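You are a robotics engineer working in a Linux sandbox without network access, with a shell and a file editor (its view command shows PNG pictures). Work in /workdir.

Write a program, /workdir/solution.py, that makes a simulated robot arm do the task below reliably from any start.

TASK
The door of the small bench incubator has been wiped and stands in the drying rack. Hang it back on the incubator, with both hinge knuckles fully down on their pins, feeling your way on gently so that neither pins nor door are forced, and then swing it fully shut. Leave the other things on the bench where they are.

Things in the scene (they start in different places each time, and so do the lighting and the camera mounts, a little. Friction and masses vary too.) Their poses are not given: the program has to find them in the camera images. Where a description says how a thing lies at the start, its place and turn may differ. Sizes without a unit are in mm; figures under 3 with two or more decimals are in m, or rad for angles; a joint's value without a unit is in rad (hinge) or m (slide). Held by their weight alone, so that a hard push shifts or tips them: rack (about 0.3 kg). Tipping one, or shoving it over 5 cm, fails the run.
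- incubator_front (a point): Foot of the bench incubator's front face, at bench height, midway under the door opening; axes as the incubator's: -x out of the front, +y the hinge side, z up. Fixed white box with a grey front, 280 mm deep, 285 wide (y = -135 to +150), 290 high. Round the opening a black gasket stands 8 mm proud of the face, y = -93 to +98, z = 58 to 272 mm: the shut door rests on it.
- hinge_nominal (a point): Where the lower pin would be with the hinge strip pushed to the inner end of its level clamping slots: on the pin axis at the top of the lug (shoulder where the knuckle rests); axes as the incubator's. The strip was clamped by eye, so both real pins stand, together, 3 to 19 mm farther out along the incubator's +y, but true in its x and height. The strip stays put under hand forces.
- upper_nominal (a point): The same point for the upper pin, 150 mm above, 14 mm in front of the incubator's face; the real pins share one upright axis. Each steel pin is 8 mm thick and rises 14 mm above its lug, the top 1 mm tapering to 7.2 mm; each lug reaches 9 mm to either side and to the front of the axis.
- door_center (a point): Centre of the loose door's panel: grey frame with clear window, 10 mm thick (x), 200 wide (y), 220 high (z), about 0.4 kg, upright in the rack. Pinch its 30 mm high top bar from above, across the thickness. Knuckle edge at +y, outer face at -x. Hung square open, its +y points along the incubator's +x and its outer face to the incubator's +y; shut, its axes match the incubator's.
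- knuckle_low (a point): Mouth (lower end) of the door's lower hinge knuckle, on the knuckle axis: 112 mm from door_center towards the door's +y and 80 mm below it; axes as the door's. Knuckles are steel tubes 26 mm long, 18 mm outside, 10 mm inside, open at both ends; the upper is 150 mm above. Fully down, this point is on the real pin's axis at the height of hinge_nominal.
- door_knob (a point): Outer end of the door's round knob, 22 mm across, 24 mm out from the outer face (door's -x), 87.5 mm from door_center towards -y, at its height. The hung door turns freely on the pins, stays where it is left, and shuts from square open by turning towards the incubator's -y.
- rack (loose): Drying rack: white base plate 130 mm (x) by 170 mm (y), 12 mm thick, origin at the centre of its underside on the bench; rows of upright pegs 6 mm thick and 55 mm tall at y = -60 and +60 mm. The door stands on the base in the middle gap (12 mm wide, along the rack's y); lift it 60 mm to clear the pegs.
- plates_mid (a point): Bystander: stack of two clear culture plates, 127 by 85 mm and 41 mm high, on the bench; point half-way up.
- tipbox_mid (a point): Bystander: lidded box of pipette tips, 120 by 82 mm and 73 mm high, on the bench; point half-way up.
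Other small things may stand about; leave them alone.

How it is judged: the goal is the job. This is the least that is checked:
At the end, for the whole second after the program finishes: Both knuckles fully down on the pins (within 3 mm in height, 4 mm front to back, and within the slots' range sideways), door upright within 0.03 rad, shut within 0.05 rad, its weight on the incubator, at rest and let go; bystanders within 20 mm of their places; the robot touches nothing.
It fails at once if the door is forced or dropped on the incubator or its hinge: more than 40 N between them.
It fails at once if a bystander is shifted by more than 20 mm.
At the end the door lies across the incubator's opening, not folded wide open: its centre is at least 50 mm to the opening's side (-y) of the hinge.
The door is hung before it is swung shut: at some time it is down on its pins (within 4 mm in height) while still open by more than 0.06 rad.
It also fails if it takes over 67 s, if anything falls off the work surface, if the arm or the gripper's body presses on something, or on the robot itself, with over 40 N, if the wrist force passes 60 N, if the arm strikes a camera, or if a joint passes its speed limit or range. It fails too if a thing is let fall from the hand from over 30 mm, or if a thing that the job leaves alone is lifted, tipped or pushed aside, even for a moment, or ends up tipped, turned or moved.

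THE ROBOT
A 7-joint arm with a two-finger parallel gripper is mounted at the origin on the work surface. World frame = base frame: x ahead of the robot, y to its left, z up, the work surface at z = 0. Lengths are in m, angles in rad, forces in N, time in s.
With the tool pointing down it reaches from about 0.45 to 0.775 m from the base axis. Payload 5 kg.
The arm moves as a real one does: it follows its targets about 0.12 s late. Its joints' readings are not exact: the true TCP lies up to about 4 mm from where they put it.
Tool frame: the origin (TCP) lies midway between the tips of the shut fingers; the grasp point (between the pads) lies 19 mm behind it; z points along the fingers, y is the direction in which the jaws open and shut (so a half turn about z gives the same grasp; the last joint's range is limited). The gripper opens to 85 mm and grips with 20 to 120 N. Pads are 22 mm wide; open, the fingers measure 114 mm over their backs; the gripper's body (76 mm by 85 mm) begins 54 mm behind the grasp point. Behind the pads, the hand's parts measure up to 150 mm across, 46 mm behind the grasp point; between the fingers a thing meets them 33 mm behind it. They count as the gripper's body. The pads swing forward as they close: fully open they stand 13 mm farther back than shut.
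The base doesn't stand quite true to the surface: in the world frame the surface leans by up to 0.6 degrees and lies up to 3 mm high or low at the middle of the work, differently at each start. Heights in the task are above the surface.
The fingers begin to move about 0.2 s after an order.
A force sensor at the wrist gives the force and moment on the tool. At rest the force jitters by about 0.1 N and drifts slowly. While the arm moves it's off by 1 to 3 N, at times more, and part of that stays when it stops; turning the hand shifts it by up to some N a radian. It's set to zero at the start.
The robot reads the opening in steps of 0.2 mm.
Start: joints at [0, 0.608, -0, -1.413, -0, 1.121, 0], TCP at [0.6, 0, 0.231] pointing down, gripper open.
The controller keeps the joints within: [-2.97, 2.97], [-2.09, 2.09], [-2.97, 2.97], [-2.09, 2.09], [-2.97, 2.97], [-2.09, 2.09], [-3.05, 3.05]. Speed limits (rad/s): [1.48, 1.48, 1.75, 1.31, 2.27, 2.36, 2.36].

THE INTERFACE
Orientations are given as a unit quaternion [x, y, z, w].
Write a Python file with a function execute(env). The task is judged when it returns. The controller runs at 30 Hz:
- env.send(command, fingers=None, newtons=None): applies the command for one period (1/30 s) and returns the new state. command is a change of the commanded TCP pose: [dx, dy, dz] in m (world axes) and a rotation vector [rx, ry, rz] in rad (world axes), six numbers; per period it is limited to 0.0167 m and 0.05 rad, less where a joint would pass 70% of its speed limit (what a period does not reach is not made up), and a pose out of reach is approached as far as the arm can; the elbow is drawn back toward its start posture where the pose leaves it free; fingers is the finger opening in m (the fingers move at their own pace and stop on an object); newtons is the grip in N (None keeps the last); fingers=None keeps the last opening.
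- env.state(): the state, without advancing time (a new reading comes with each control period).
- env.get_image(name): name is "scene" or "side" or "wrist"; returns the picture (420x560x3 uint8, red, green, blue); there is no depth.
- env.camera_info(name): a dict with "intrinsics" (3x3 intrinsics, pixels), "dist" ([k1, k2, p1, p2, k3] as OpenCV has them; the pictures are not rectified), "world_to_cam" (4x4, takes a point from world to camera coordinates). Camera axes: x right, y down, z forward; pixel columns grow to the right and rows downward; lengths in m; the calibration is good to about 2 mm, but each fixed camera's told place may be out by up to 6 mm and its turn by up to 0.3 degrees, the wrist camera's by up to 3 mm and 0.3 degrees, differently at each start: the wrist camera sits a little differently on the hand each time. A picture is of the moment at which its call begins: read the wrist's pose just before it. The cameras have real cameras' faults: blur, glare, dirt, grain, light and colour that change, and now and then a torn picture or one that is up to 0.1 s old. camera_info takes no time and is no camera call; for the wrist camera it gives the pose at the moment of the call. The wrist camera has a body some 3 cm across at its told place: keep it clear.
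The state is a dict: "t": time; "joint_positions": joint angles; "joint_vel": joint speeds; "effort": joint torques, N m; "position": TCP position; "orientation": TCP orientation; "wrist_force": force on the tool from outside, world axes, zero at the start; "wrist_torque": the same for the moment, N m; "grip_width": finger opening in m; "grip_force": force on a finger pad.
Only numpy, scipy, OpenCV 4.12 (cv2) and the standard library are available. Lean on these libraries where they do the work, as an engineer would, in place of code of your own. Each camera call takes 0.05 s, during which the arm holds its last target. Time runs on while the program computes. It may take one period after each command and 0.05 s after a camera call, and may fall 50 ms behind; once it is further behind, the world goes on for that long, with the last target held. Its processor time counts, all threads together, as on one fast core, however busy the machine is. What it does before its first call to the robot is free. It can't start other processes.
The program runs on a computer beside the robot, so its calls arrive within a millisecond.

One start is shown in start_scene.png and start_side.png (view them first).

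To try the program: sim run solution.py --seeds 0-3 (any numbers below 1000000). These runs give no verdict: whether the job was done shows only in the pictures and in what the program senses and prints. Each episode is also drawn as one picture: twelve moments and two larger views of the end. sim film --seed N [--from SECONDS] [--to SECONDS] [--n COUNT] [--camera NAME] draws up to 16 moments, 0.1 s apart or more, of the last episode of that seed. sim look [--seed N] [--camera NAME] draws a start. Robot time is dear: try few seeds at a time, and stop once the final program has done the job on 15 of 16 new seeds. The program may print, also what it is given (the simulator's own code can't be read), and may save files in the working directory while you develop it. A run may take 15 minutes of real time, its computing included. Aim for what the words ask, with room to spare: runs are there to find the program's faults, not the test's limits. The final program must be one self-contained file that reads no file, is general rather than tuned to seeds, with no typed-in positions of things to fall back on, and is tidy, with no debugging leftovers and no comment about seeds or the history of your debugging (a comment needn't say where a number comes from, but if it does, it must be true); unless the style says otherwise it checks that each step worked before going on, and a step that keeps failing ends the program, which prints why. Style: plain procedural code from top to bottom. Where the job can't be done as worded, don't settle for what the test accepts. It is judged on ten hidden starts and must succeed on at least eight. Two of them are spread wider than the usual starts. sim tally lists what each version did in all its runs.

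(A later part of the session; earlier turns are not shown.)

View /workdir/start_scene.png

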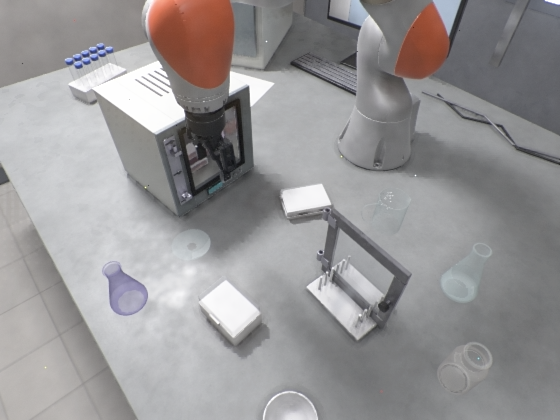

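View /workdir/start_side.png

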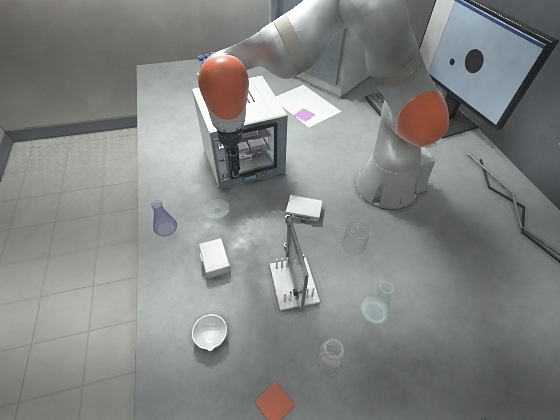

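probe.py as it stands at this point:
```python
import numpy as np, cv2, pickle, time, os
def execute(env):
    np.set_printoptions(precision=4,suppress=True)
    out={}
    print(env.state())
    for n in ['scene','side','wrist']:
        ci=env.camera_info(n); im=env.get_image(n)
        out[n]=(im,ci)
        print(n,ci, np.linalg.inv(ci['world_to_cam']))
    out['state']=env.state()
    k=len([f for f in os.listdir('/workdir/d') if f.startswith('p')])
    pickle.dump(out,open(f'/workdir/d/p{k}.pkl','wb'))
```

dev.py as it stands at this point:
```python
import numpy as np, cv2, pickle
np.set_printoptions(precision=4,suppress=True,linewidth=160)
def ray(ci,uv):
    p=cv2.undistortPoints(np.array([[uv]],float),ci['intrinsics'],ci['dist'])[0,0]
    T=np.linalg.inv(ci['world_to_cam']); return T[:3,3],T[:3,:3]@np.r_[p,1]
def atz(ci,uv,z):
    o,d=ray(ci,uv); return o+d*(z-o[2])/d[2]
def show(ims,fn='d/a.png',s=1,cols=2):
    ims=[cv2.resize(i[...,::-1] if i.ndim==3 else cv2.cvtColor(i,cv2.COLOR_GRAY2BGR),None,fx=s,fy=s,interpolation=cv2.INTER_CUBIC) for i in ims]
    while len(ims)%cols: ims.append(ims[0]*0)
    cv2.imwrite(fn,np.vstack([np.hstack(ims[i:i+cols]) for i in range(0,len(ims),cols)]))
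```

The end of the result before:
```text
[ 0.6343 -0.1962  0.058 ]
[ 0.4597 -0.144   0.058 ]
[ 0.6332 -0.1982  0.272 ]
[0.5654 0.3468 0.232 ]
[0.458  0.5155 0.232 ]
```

```bash
cd /workdir; cat > probe.py <<'E'
import numpy as np, cv2, pickle, time, os
from scipy.spatial.transform import Rotation as Rot
def execute(env):
    np.set_printoptions(precision=4,suppress=True)
    s=env.state(); C=[s['position'].copy(),Rot.from_quat(s['orientation'])]
    out=[];log=[]
    def send(c,**k):
        s=env.send(c,**k); log.append((s,C[0].copy())); return s
    def move(p,R,v=0.3,w=1.0):
        p0,R0=C; dp=np.array(p)-p0; dr=(R*R0.inv()).as_rotvec()
        n=int(30*max(1.5*np.linalg.norm(dp)/v,1.5*np.linalg.norm(dr)/w,0.4))
        u=np.linspace(0,1,n+1); u=u*u*(3-2*u)
        for d in np.diff(u):
            C[0]=C[0]+dp*d; send(np.r_[dp*d,dr*d])
        C[1]=R
        for i in range(12): s=send(np.zeros(6))
        print(round(s['t'],2),s['position']-p,(Rot.from_quat(s['orientation'])*R.inv()).as_rotvec(),s['joint_positions'],s['wrist_force'])
    def snap(names=('wrist',)):
        for n in names:
            ci=env.camera_info(n); out.append((n,env.get_image(n),ci,env.state()))
    def down(xdir,tilt=0): return Rot.from_euler('z',np.arctan2(xdir[1],xdir[0]))*Rot.from_quat([1,0,0,0])*Rot.from_euler('y',tilt)
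    move([0.58,0.08,0.42],down([1,0])); snap(('scene','side','wrist'))
    ex=np.array([-0.286,-0.958,0]);ey=np.array([0.958,-0.286,0]);o=np.array([0.545,-0.178,0]);ez=np.array([0,0,1.])
    move(o-0.13*ex+0.03*ey+0.22*ez,down(ey)); snap()
    move(o-0.20*ex+0.0*ey+0.20*ez,down(ex,0.8)); snap()
    move(o-0.08*ex+0.11*ey+0.17*ez,down(ex,0.8)); snap()
    move(o-0.16*ex+0.11*ey+0.24*ez,down(ex,0)); snap()
    move(o-0.126*ex+0.11*ey+0.26*ez,down(ex,0)); snap()
    move(o-0.2*ex+0.11*ey+0.36*ez,down(ex,0)); snap()
    dy=np.array([0.537,-0.843,0]);dx=np.array([-0.843,-0.537,0]);c=np.array([0.512,0.431,0])
    move(c+0.33*ez,down(dy)); snap()
    move(c+0.26*ez+0.09*dx,down(dy)); snap()
    move(c+0.26*ez-0.09*dx,down(dy)); snap()
    move(c+0.26*ez+0.07*dy,down(dy)); snap()
    move(c+0.26*ez,down(dy)); snap()
    move(c+0.212*ez,down(dy)); snap()
    pickle.dump((out,log),open(f'/workdir/d/close.pkl','wb'))
E
sim run probe.py --seeds 0; python3 -c "
from dev import *
o,l=pickle.load(open('d/close.pkl','rb'))
show([x[1] for x in o[:4]],'d/a.png',1.6)
show([x[1] for x in o[4:8]],'d/b.png',1.6)
show([x[1] for x in o[9:15]],'d/c.png',1.5)
"
```

View /workdir/d/a.png

View /workdir/d/b.png

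View /workdir/d/c.png

```text
seed 0: ran (20.28 s)
  peaks (forces smoothed over 0.04 s; joint_speed as a share of its limit): {'wrist_N': 2.77, 'joint_speed': 0.7}
  printed:
    1.4 [ 0. -0. -0.] [0.     0.     0.0001] [ 0.1261  0.4585  0.0176 -1.1555 -0.0078  1.5277  0.1421] [ 0.0703  0.1123 -0.2608]
    3.18 [-0.  0.  0.] [0. 0. 0.] [-0.0662  0.651  -0.0548 -1.3728  0.0369  1.1188  0.1641] [ 0.5026  0.0292 -0.2202]
    6.2 [-0. -0. -0.] [0. 0. 0.] [ 0.5601  1.0203 -0.4886 -1.093  -0.2756  1.5078  2.1367] [ 1.0259 -1.963   0.2332]
    7.45 [-0.  0.  0.] [ 0.  0. -0.] [ 0.282   1.1451 -0.4434 -0.8993 -0.3519  1.4316  1.992 ] [ 1.116  -1.9242  0.2139]
    9.1 [-0. -0. -0.] [-0.  0. -0.] [-0.0449  0.8371 -0.0744 -0.9929  0.0571  1.3134  1.7516] [ 0.76   -1.9291 -0.0962]
    9.95 [-0.  0. -0.] [ 0. -0. -0.] [-0.1013  0.8056 -0.0562 -0.997   0.0417  1.34    1.7111] [ 1.0607 -1.9664  0.0882]
    11.0 [-0. -0. -0.] [ 0. -0.  0.] [-0.0131  0.8235 -0.0328 -0.7128  0.0241  1.6056  1.8263] [ 1.0983 -1.914  -0.2715]
    13.88 [-0. -0. -0.] [ 0.  0. -0.] [ 0.6396  0.7081  0.1205 -0.991  -0.0789  1.4464  1.7447] [ 1.2491 -1.0687 -0.2858]
    14.9 [0.0101 0.0065 0.0092] [0. 0. 0.] [ 0.6533  0.5551  0.0961 -1.3981 -0.0544  1.191   1.7588] [ 0.9412 -0.8103  0.0512]
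    16.22 [-0.0213 -0.0134  0.0094] [0.0001 0.     0.0001] [ 0.665   0.9275  0.0624 -0.7524 -0.0501  1.4628  1.7114] [ 0.8685 -0.7588  0.0883]
    17.23 [-0.0153  0.003   0.0096] [0.0001 0.     0.0001] [ 0.5856  0.6962  0.0467 -1.1625 -0.0312  1.2836  1.6338] [ 1.0089 -0.861   0.2983]
    18.08 [-0.0153  0.003   0.0095] [0.0001 0.     0.0002] [ 0.6953  0.7132  0.0413 -1.1333 -0.028   1.2956  1.7376] [ 1.3144 -0.8517 -0.1449]
    18.93 [-0.0153  0.003   0.0096] [0.0001 0.     0.0002] [ 0.7016  0.7527  0.0293 -1.1909 -0.0214  1.1983  1.7342] [ 1.0073 -0.7692 -0.0777]
seed 0 drawn, picture: /workdir/pics/film_2_0.png
1 run
```

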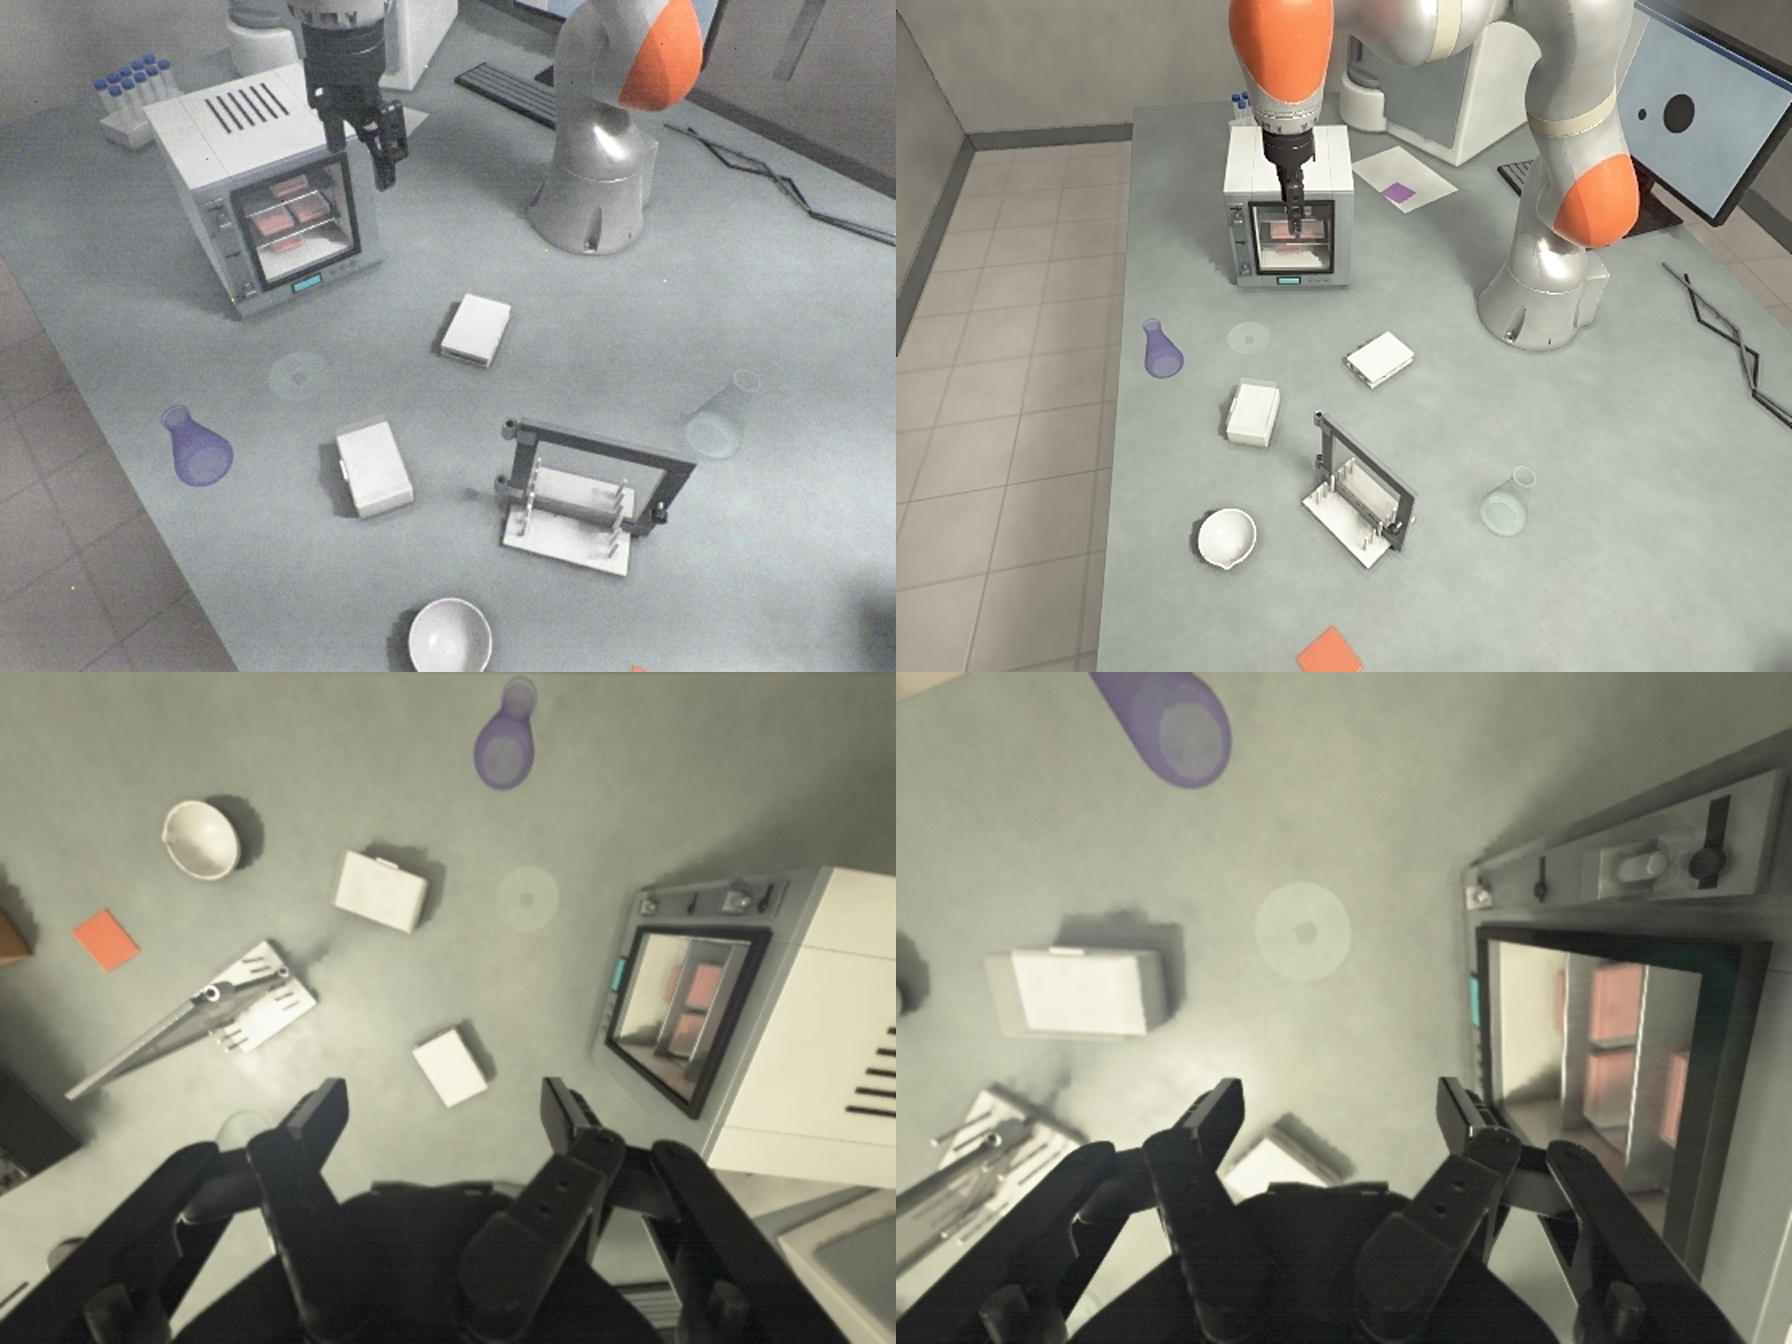

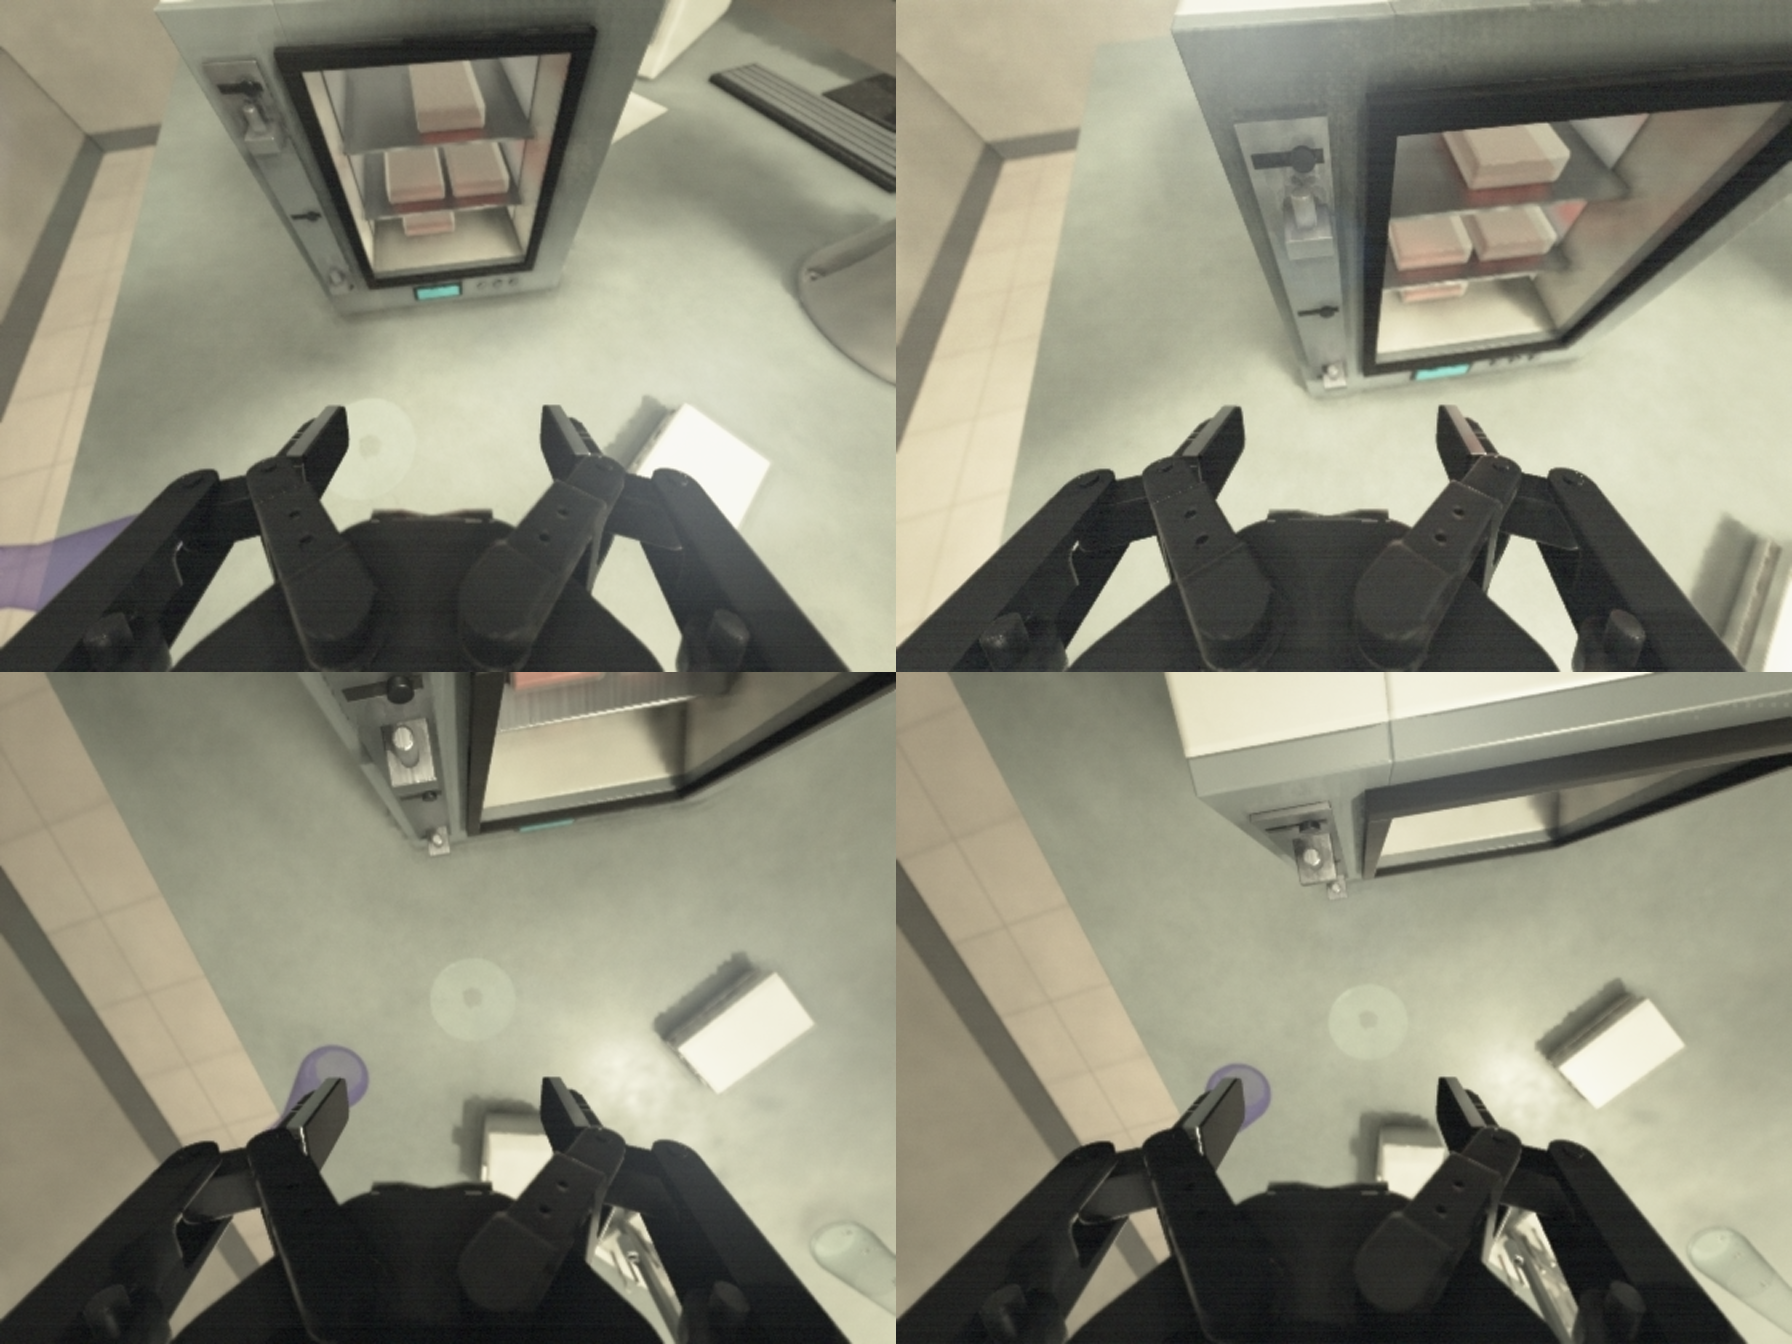

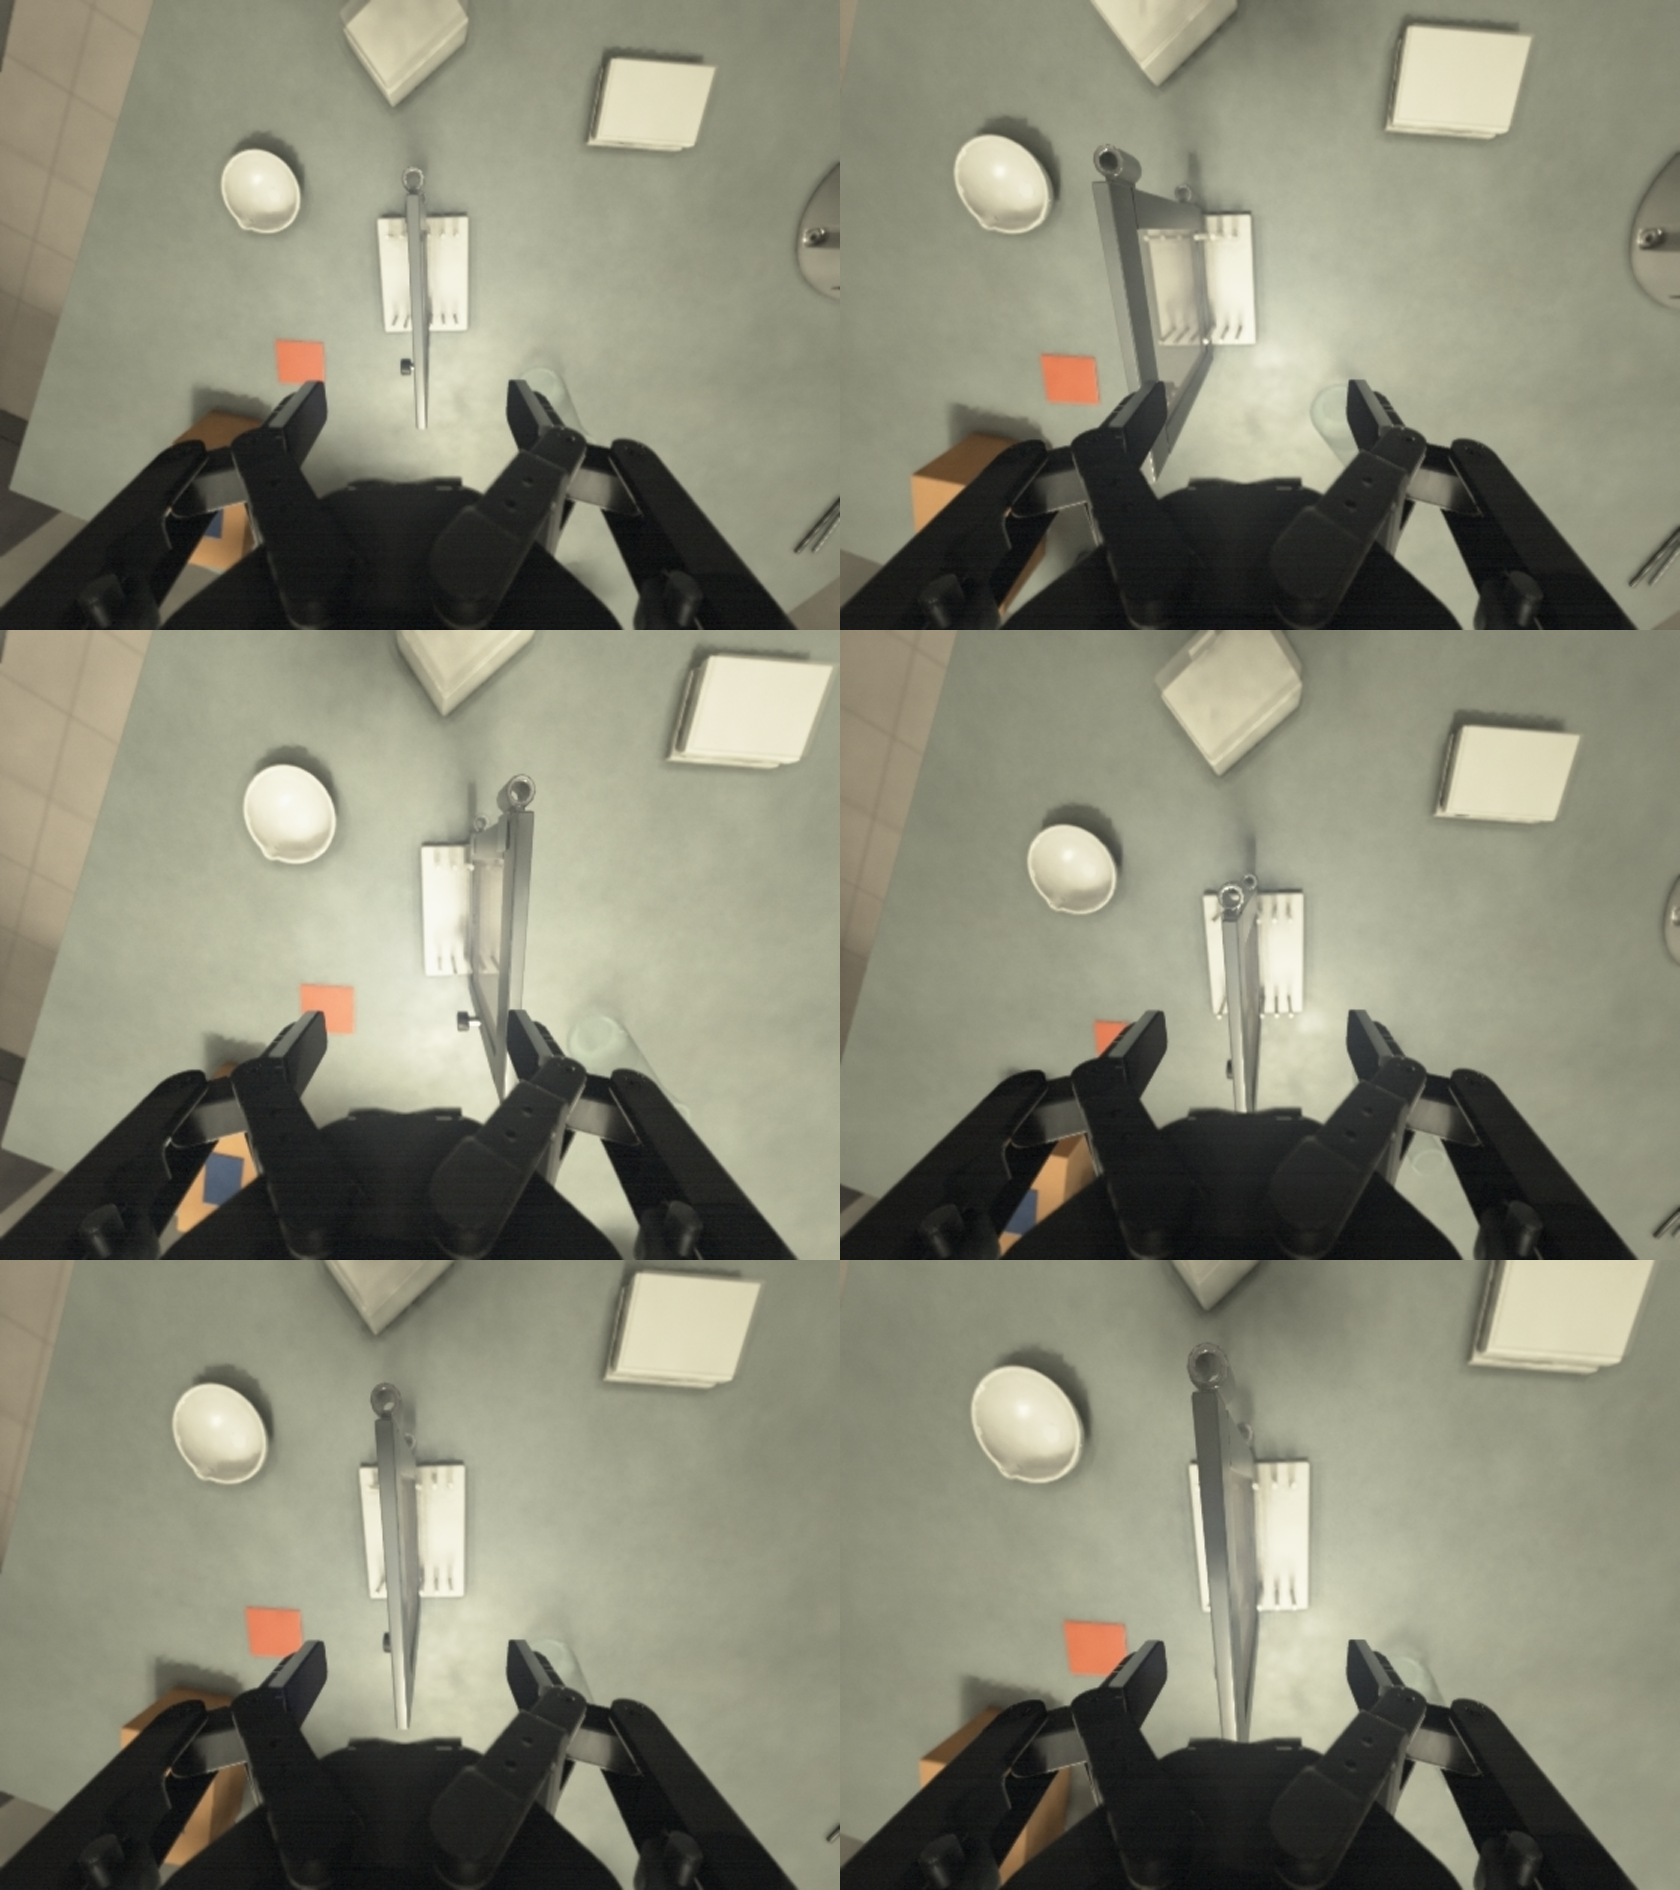

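```bash
cd /workdir; cat >> dev.py <<'E'
from scipy.spatial.transform import Rotation as Rot
from scipy.optimize import least_squares
def proj(ci,P):
    T=ci['world_to_cam']; P=np.asarray(P,float); c=P@T[:3,:3].T+T[:3,3]
    x=c[...,0]/c[...,2];y=c[...,1]/c[...,2];k1,k2,p1,p2,k3=ci['dist'];r=x*x+y*y;g=1+r*(k1+r*(k2+r*k3));K=ci['intrinsics']
    return np.stack([K[0,0]*(x*g+2*p1*x*y+p2*(r+2*x*x))+K[0,2],K[1,1]*(y*g+p1*(r+2*y*y)+2*p2*x*y)+K[1,2]],-1)
def tri(obs):
    A=np.zeros((3,3));b=np.zeros(3)
    for ci,uv in obs:
        o,d=ray(ci,uv);d/=np.linalg.norm(d);M=np.eye(3)-np.outer(d,d);A+=M;b+=M@o
    return np.linalg.solve(A,b)
E
cat > t1.py <<'E'
from dev import *
o,l=pickle.load(open('d/close.pkl','rb'))
f=lambda u,v,ox=0,oy=0:((u-ox+.5)/1.6-.5,(v-oy+.5)/1.6-.5)
A=tri([(o[4][2],f(300,71)),(o[5][2],f(1396,136,896)),(o[3][2],f(1701,973,896,672))])
B=tri([(o[4][2],f(566,55)),(o[2][2],f(692,1100,0,672))])
print(A,B,np.linalg.norm(A-B))
ey=A-B;ey[2]=0;ey/=np.linalg.norm(ey);ez=np.array([0,0,1.]);ex=np.cross(ey,ez);print(ex)
O=(A+B)/2-0.0025*ey+0.008*ex;O[2]=0;print(O)
ims=[]
for i in (4,5,3,2):
  for x in (-0.008,-0.003):
    Y,Z=np.meshgrid(np.arange(160,-140,-.5)/1e3,np.arange(300,0,-.5)/1e3)
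    uv=proj(o[i][2],O+x*ex+Y[...,None]*ey+Z[...,None]*ez).astype(np.float32)
    if (x==-0.008)==(i in(4,2)): ims.append(cv2.remap(o[i][1],uv[...,0],uv[...,1],cv2.INTER_CUBIC))
show(ims,'d/a.png',1.5)
show([o[5][1][50:260,180:320],o[6][1][0:210,180:320],o[7][1][0:210,180:320]],'d/b.png',4,3)
E
python3 t1.py
```

View /workdir/d/a.png

View /workdir/d/b.png

```text
[ 0.6338 -0.189   0.2602] [ 0.4683 -0.1709  0.2576] 0.1664796158006937
[-0.1087 -0.9941  0.    ]
[ 0.5477 -0.1876  0.    ]
```

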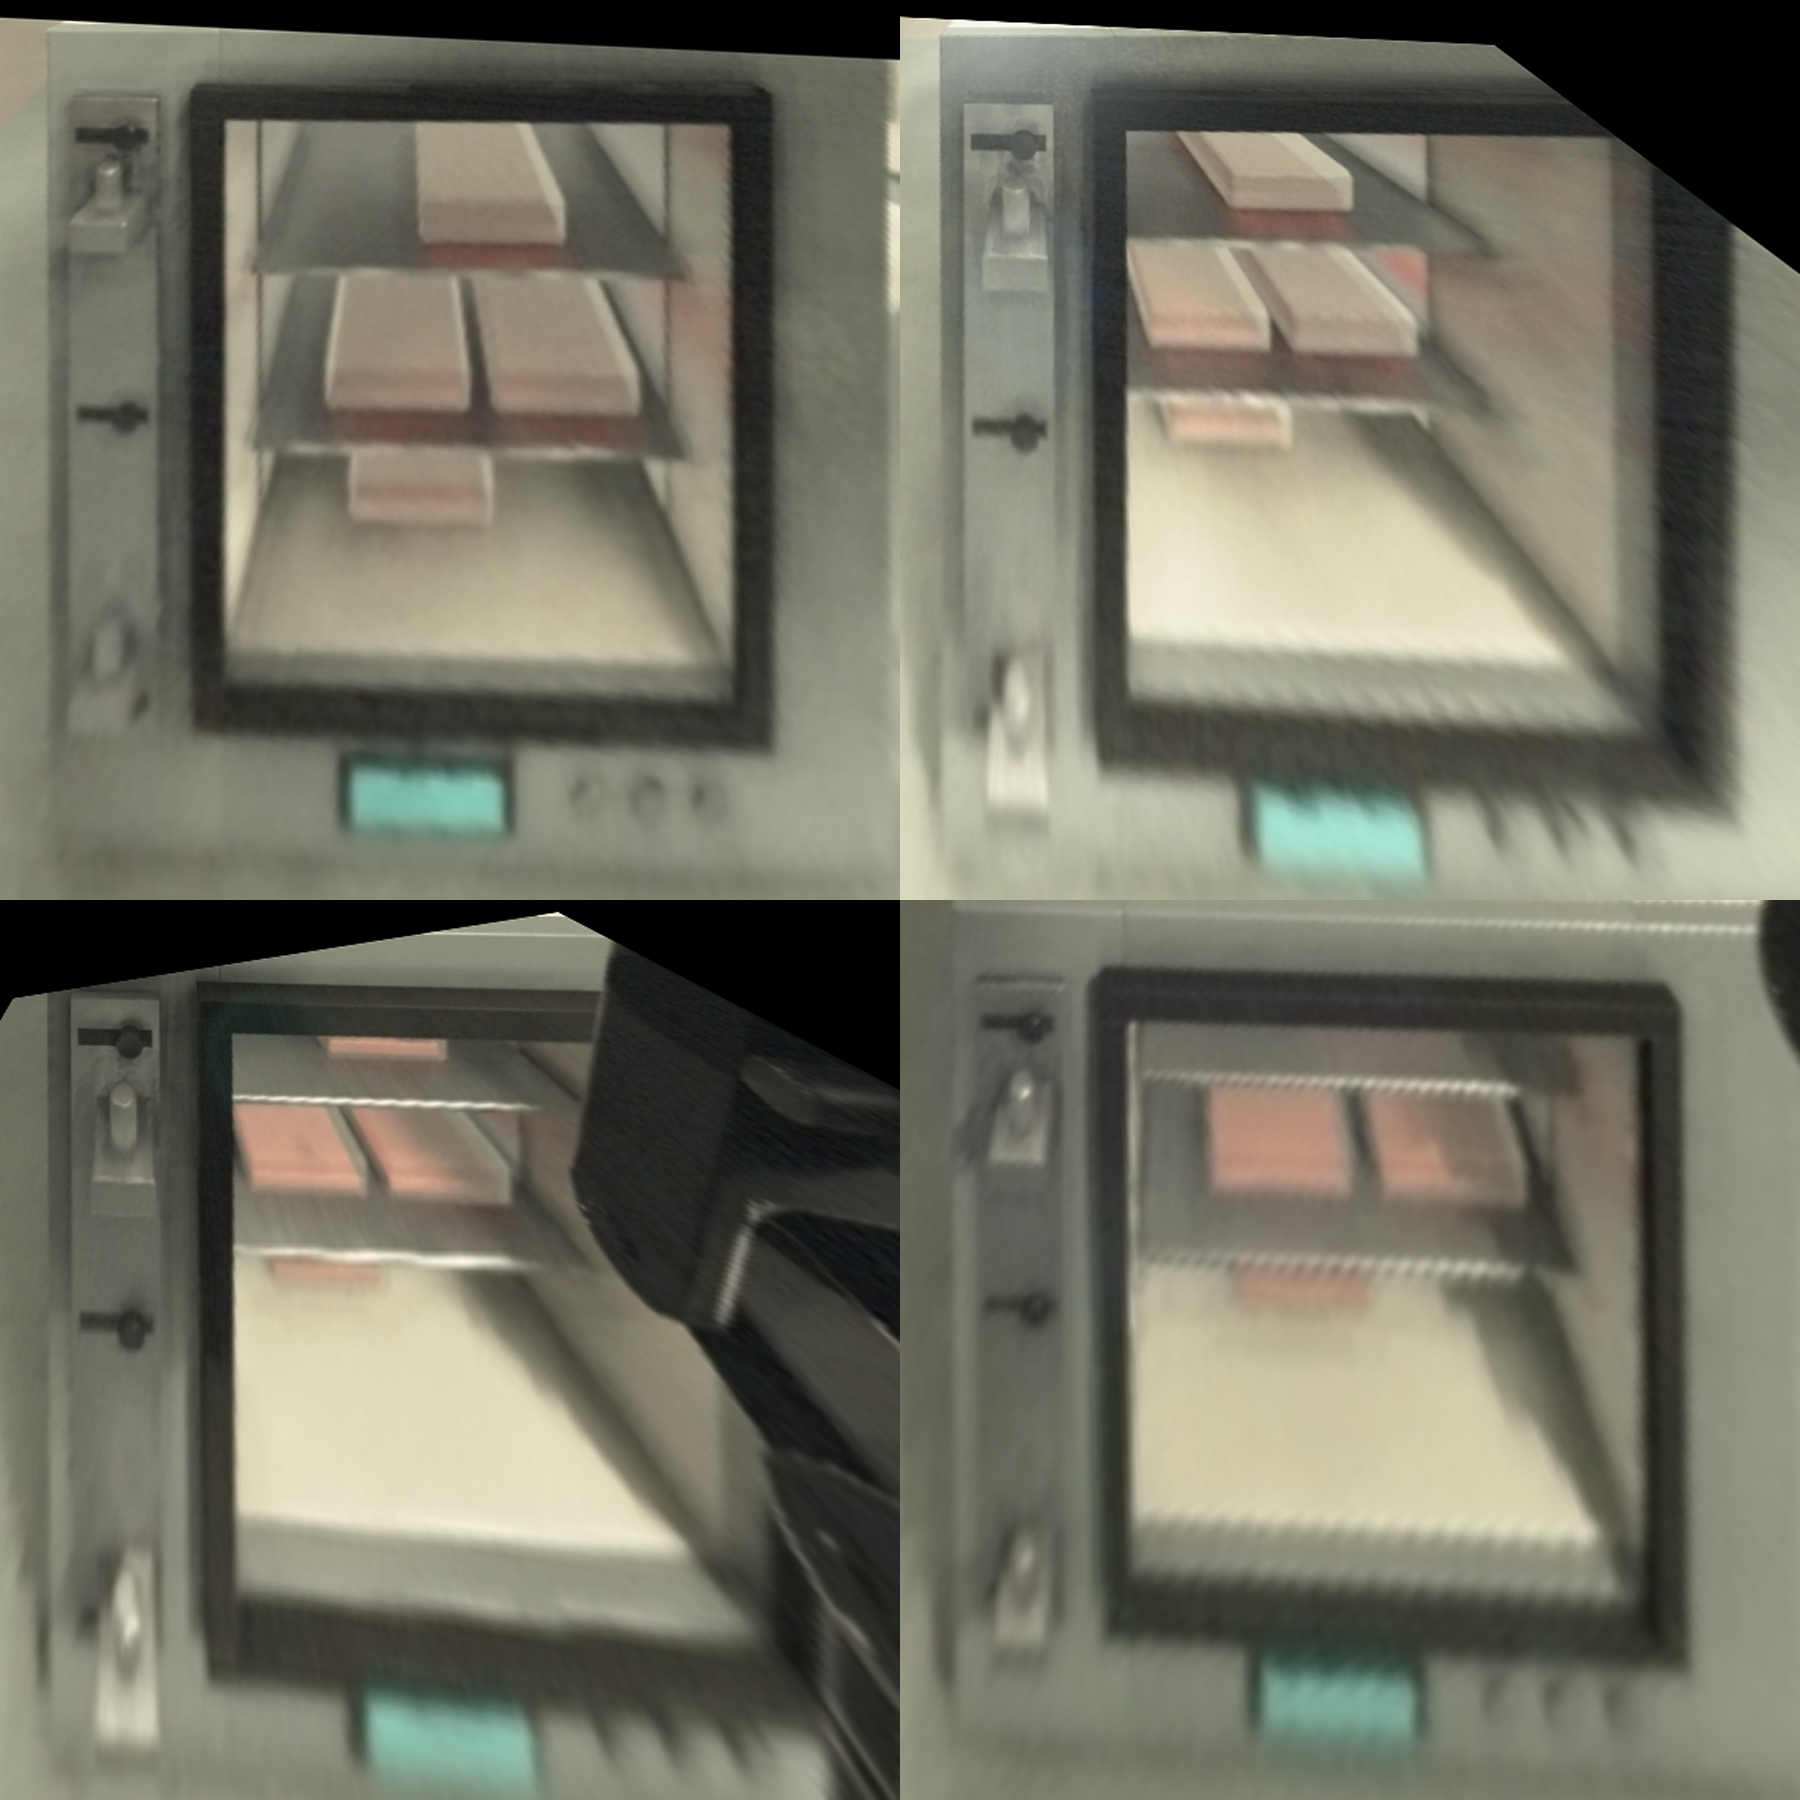

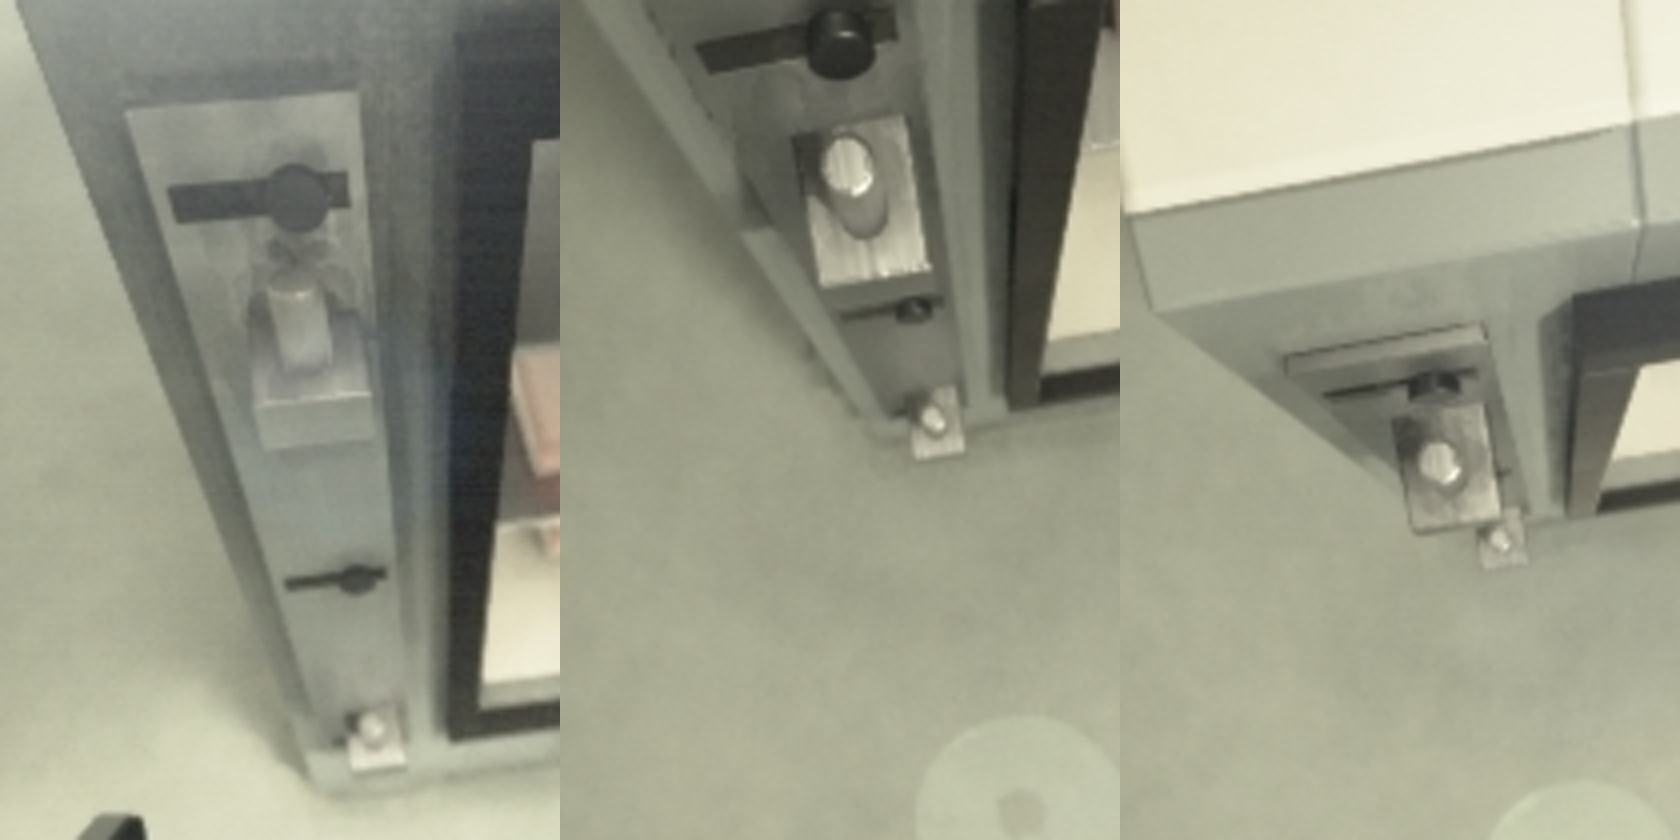

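```bash
cd /workdir; cat > probe.py <<'E'
import numpy as np, cv2, pickle, time, os
def execute(env):
    u=np.linspace(0,1,46); u=u*u*(3-2*u)
    for d in np.diff(u): env.send(np.array([-0.05,0,0.2,0,0,-1.57])*d)
    for i in range(8): s=env.send(np.zeros(6))
    out={n:([env.get_image(n) for i in range(3)],env.camera_info(n)) for n in ['scene','side']}
    print(s['position'])
    pickle.dump(out,open(f'/workdir/d/ov_{time.time():.3f}.pkl','wb'))
E
sim run probe.py --seeds 1-12 | grep -v drawn | head -12; ls d
python3 -c "
from dev import *
o,l=pickle.load(open('d/close.pkl','rb'))
for s,c in l[150:330:3]: print(round(s['t'],2),s['position']-c,s['wrist_force'],s['wrist_torque'],np.abs(s['joint_vel']).max().round(3))
"; python3 -c "import matplotlib"
```

```text
seed 1: ran (3.37 s)
  peaks (forces smoothed over 0.04 s; joint_speed as a share of its limit): {'wrist_N': 0.96, 'joint_speed': 0.61}
  printed:
    [5.50010458e-01 3.39016185e-06 4.31265905e-01]
seed 2: ran (3.37 s)
  peaks (forces smoothed over 0.04 s; joint_speed as a share of its limit): {'wrist_N': 0.97, 'joint_speed': 0.61}
  printed:
    [5.50014475e-01 7.94255103e-06 4.31268354e-01]
seed 3: ran (3.37 s)
  peaks (forces smoothed over 0.04 s; joint_speed as a share of its limit): {'wrist_N': 0.98, 'joint_speed': 0.61}
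  printed:
    [5.50011790e-01 2.08841967e-06 4.31264643e-01]
a.png
b.png
c.png
close.pkl
ov_1799221517.030.pkl
ov_1799221517.345.pkl
ov_1799221517.425.pkl
ov_1799221517.595.pkl
ov_1799221527.941.pkl
ov_1799221528.339.pkl
ov_1799221529.745.pkl
ov_1799221529.849.pkl
ov_1799221539.023.pkl
ov_1799221539.988.pkl
ov_1799221540.537.pkl
ov_1799221540.952.pkl
p0.pkl
5.23 [ 0.0005 -0.0036  0.0009] [ 1.5621 -2.718  -0.1497] [ 0.6511 -0.1374  0.0224] 0.697
5.33 [ 0.0004 -0.0032  0.0008] [ 1.241  -1.8366 -0.5314] [ 0.6709 -0.1544  0.012 ] 0.61
5.43 [ 0.0004 -0.0027  0.0007] [ 0.981  -1.6729 -0.194 ] [ 0.6777 -0.193   0.0232] 0.521
5.53 [ 0.0003 -0.0022  0.0005] [ 1.3887 -2.0662  0.6588] [ 0.6977 -0.2146  0.0197] 0.43
5.63 [ 0.0002 -0.0016  0.0004] [ 0.2882 -1.3294  0.0809] [ 0.7029 -0.2221  0.0073] 0.332
5.73 [ 0.0001 -0.001   0.0002] [ 1.9106 -2.3036  1.0738] [ 0.6995 -0.25    0.027 ] 0.229
5.83 [ 0.0001 -0.0003 -0.    ] [ 1.308  -2.1026 -0.1576] [ 0.7134 -0.2521  0.039 ] 0.121
5.93 [ 0.     -0.0001 -0.    ] [ 1.3426 -1.7758  0.2299] [ 0.7097 -0.2502  0.0218] 0.075
6.03 [-0. -0. -0.] [ 1.0953 -2.0845  0.1869] [ 0.7037 -0.2525  0.0125] 0.075
6.13 [-0. -0. -0.] [ 0.9104 -2.0524  0.1939] [ 0.7066 -0.2288  0.017 ] 0.072
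6.28 [-0.0004  0.0007  0.0001] [ 0.5358 -1.8356  0.0715] [ 0.7067 -0.2388  0.026 ] 0.043
6.38 [-0.0042  0.0089  0.0018] [-0.0422 -0.4003  0.5995] [ 0.751  -0.2174 -0.0376] 0.113
6.48 [-0.0086  0.0183  0.0037] [-1.3271 -0.7307  0.4523] [ 0.7468 -0.2109 -0.0307] 0.265
6.58 [-0.0117  0.0251  0.0051] [-1.1843 -2.0432  0.0136] [ 0.7413 -0.214  -0.016 ] 0.388
6.68 [-0.0133  0.0284  0.0058] [ 3.4097 -1.8968  1.6626] [ 0.7303 -0.2407  0.0178] 0.462
6.78 [-0.0131  0.028   0.0057] [ 0.3902 -3.1467 -0.4913] [ 0.7031 -0.2395  0.025 ] 0.483
6.88 [-0.0113  0.0239  0.0049] [ 2.5728 -2.9466  2.6538] [ 0.6899 -0.2716  0.0739] 0.443
6.98 [-0.0077  0.0162  0.0034] [ 2.1675 -3.4077  0.6462] [ 0.6624 -0.2856  0.0669] 0.336
7.08 [-0.0029  0.0055  0.0011] [ 2.1364 -3.9608  0.2336] [ 0.6411 -0.2851  0.0773] 0.17
7.18 [-0.0007  0.001   0.0002] [ 0.8762 -2.1309  0.4983] [ 0.6979 -0.2539  0.0352] 0.05
7.28 [-0.0002  0.0002  0.    ] [ 1.2551 -1.8119  0.0851] [ 0.7065 -0.2572  0.031 ] 0.04
7.38 [-0.  0. -0.] [ 1.1044 -2.1003  0.1436] [ 0.7073 -0.2333  0.026 ] 0.039
7.53 [-0.0001 -0.0002 -0.0001] [ 1.0578 -1.8892 -0.0045] [ 0.6985 -0.2478  0.0148] 0.026
7.63 [-0.0007 -0.002  -0.0021] [ 0.7903 -1.8137 -0.9759] [ 0.7172 -0.2489  0.026 ] 0.081
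7.73 [-0.0015 -0.0045 -0.0045] [ 0.4814 -0.8532 -0.671 ] [ 0.7076 -0.2622  0.0255] 0.211
7.83 [-0.0021 -0.0067 -0.0066] [ 1.2303 -1.0285 -0.501 ] [ 0.6547 -0.2438  0.0219] 0.322
7.93 [-0.0026 -0.0084 -0.0082] [0.5878 0.6255 0.8956] [ 0.593  -0.2213  0.0255] 0.39
8.03 [-0.003  -0.0095 -0.0092] [ 0.7754 -2.7452 -0.8852] [ 0.5109 -0.2087  0.0071] 0.441
8.13 [-0.0032 -0.0101 -0.0098] [ 0.1477 -2.5178  0.024 ] [ 0.4191 -0.174   0.0063] 0.505
8.23 [-0.0031 -0.0101 -0.0097] [ 0.7254 -1.6145  1.5679] [ 0.3227 -0.1375  0.0117] 0.539
8.33 [-0.003  -0.0095 -0.0091] [ 1.2084 -4.4162  1.4851] [ 0.2279 -0.1337  0.0044] 0.543
8.43 [-0.0026 -0.0083 -0.008 ] [-0.4745 -3.3181  0.5718] [ 0.1214 -0.0805 -0.0027] 0.501
8.53 [-0.002  -0.0066 -0.0062] [ 0.7375 -1.3226 -0.3897] [ 0.0658 -0.0504  0.0028] 0.42
8.63 [-0.0013 -0.0043 -0.0039] [ 1.2252 -4.0967 -0.7145] [-0.0305 -0.0542 -0.0096] 0.288
8.73 [-0.0005 -0.0017 -0.0013] [ 1.7152 -2.2329  1.0001] [-0.0664 -0.0388 -0.018 ] 0.127
8.83 [-0.0001 -0.0005 -0.0002] [ 0.7431 -2.0432 -0.3012] [-0.0642 -0.0288 -0.0137] 0.058
8.93 [-0.     -0.0001 -0.    ] [ 0.4407 -1.9924 -0.0543] [-0.0715 -0.0331 -0.0151] 0.036
9.03 [-0. -0. -0.] [ 0.9064 -2.1701  0.1709] [-0.0706 -0.0178 -0.0166] 0.032
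9.18 [ 0.0002  0.0006 -0.0004] [ 0.7762 -1.9988 -0.1273] [-0.0487 -0.0438 -0.0045] 0.018
9.28 [ 0.0019  0.0068 -0.0042] [ 1.563  -0.8016 -0.908 ] [-0.0038 -0.0721  0.0012] 0.071
9.38 [ 0.0033  0.0115 -0.0071] [ 1.0604 -1.4899  0.1237] [-0.0159 -0.0525  0.    ] 0.15
9.48 [ 0.0032  0.0105 -0.0065] [ 0.2732 -2.3764  1.1208] [-0.0828 -0.017  -0.0026] 0.167
9.58 [ 0.0013  0.004  -0.0025] [ 1.0697 -3.3341  0.8672] [-0.1589 -0.0112  0.0019] 0.099
9.68 [ 0.0003  0.0007 -0.0004] [ 1.1301 -2.6648  0.4341] [-0.0954 -0.0141 -0.0121] 0.031
9.78 [ 0.0001  0.0001 -0.0001] [ 0.9425 -2.1253 -0.1591] [-0.0631 -0.044  -0.0077] 0.025
9.88 [ 0.  0. -0.] [ 1.0319 -2.1529 -0.147 ] [-0.0641 -0.0375 -0.0166] 0.022
10.03 [-0.0002 -0.0006 -0.0009] [ 1.0845 -1.9997 -0.4536] [-0.0756 -0.0322 -0.0111] 0.012
10.13 [-0.0023 -0.0072 -0.0102] [ 1.0697 -3.0152 -3.6904] [-0.1446 -0.0088 -0.0026] 0.154
10.23 [-0.0043 -0.0142 -0.0199] [-1.7004 -1.6141 -1.6631] [-0.1307 -0.0008 -0.0102] 0.39
10.33 [-0.0051 -0.0177 -0.0249] [ 1.7725 -3.3653 -2.2445] [-0.1012 -0.028  -0.0049] 0.568
10.43 [-0.0047 -0.0173 -0.0242] [ 1.8666 -1.03    0.7338] [-0.0491 -0.0301 -0.0084] 0.69
10.53 [-0.0033 -0.0126 -0.0177] [ 2.3258 -1.6175  2.5413] [-0.0154 -0.058  -0.0157] 0.643
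10.63 [-0.001  -0.0044 -0.0064] [ 2.6825 -2.0656  2.4168] [ 0.0212 -0.0589 -0.0071] 0.344
10.73 [-0.0001 -0.0008 -0.0013] [ 1.3511 -1.9459  0.6792] [-0.0363 -0.0344 -0.0274] 0.081
10.83 [-0.     -0.0001 -0.0003] [ 0.7366 -2.1209  0.0341] [-0.0653 -0.0295 -0.0114] 0.018
10.93 [-0.     -0.0001 -0.0001] [ 1.0155 -2.1177 -0.1864] [-0.0641 -0.0231 -0.0259] 0.015
11.08 [ 0.0001 -0.0003  0.    ] [ 0.985  -2.1825 -0.2336] [-0.0767 -0.0273 -0.0084] 0.008
11.18 [ 0.0014 -0.0032  0.0002] [ 0.8047 -2.4572 -0.5882] [-0.1048 -0.0418 -0.0187] 0.061
11.28 [ 0.0031 -0.0072  0.0004] [ 0.6707 -2.9785  0.1914] [-0.1152 -0.0589 -0.0139] 0.167
11.38 [ 0.0048 -0.0112  0.0007] [ 1.0608 -3.5467 -0.1326] [-0.1017 -0.0496 -0.0119] 0.267
Traceback (most recent call last):
  File "<string>", line 1, in <module>
    import matplotlib
ModuleNotFoundError: No module named 'matplotlib'
```

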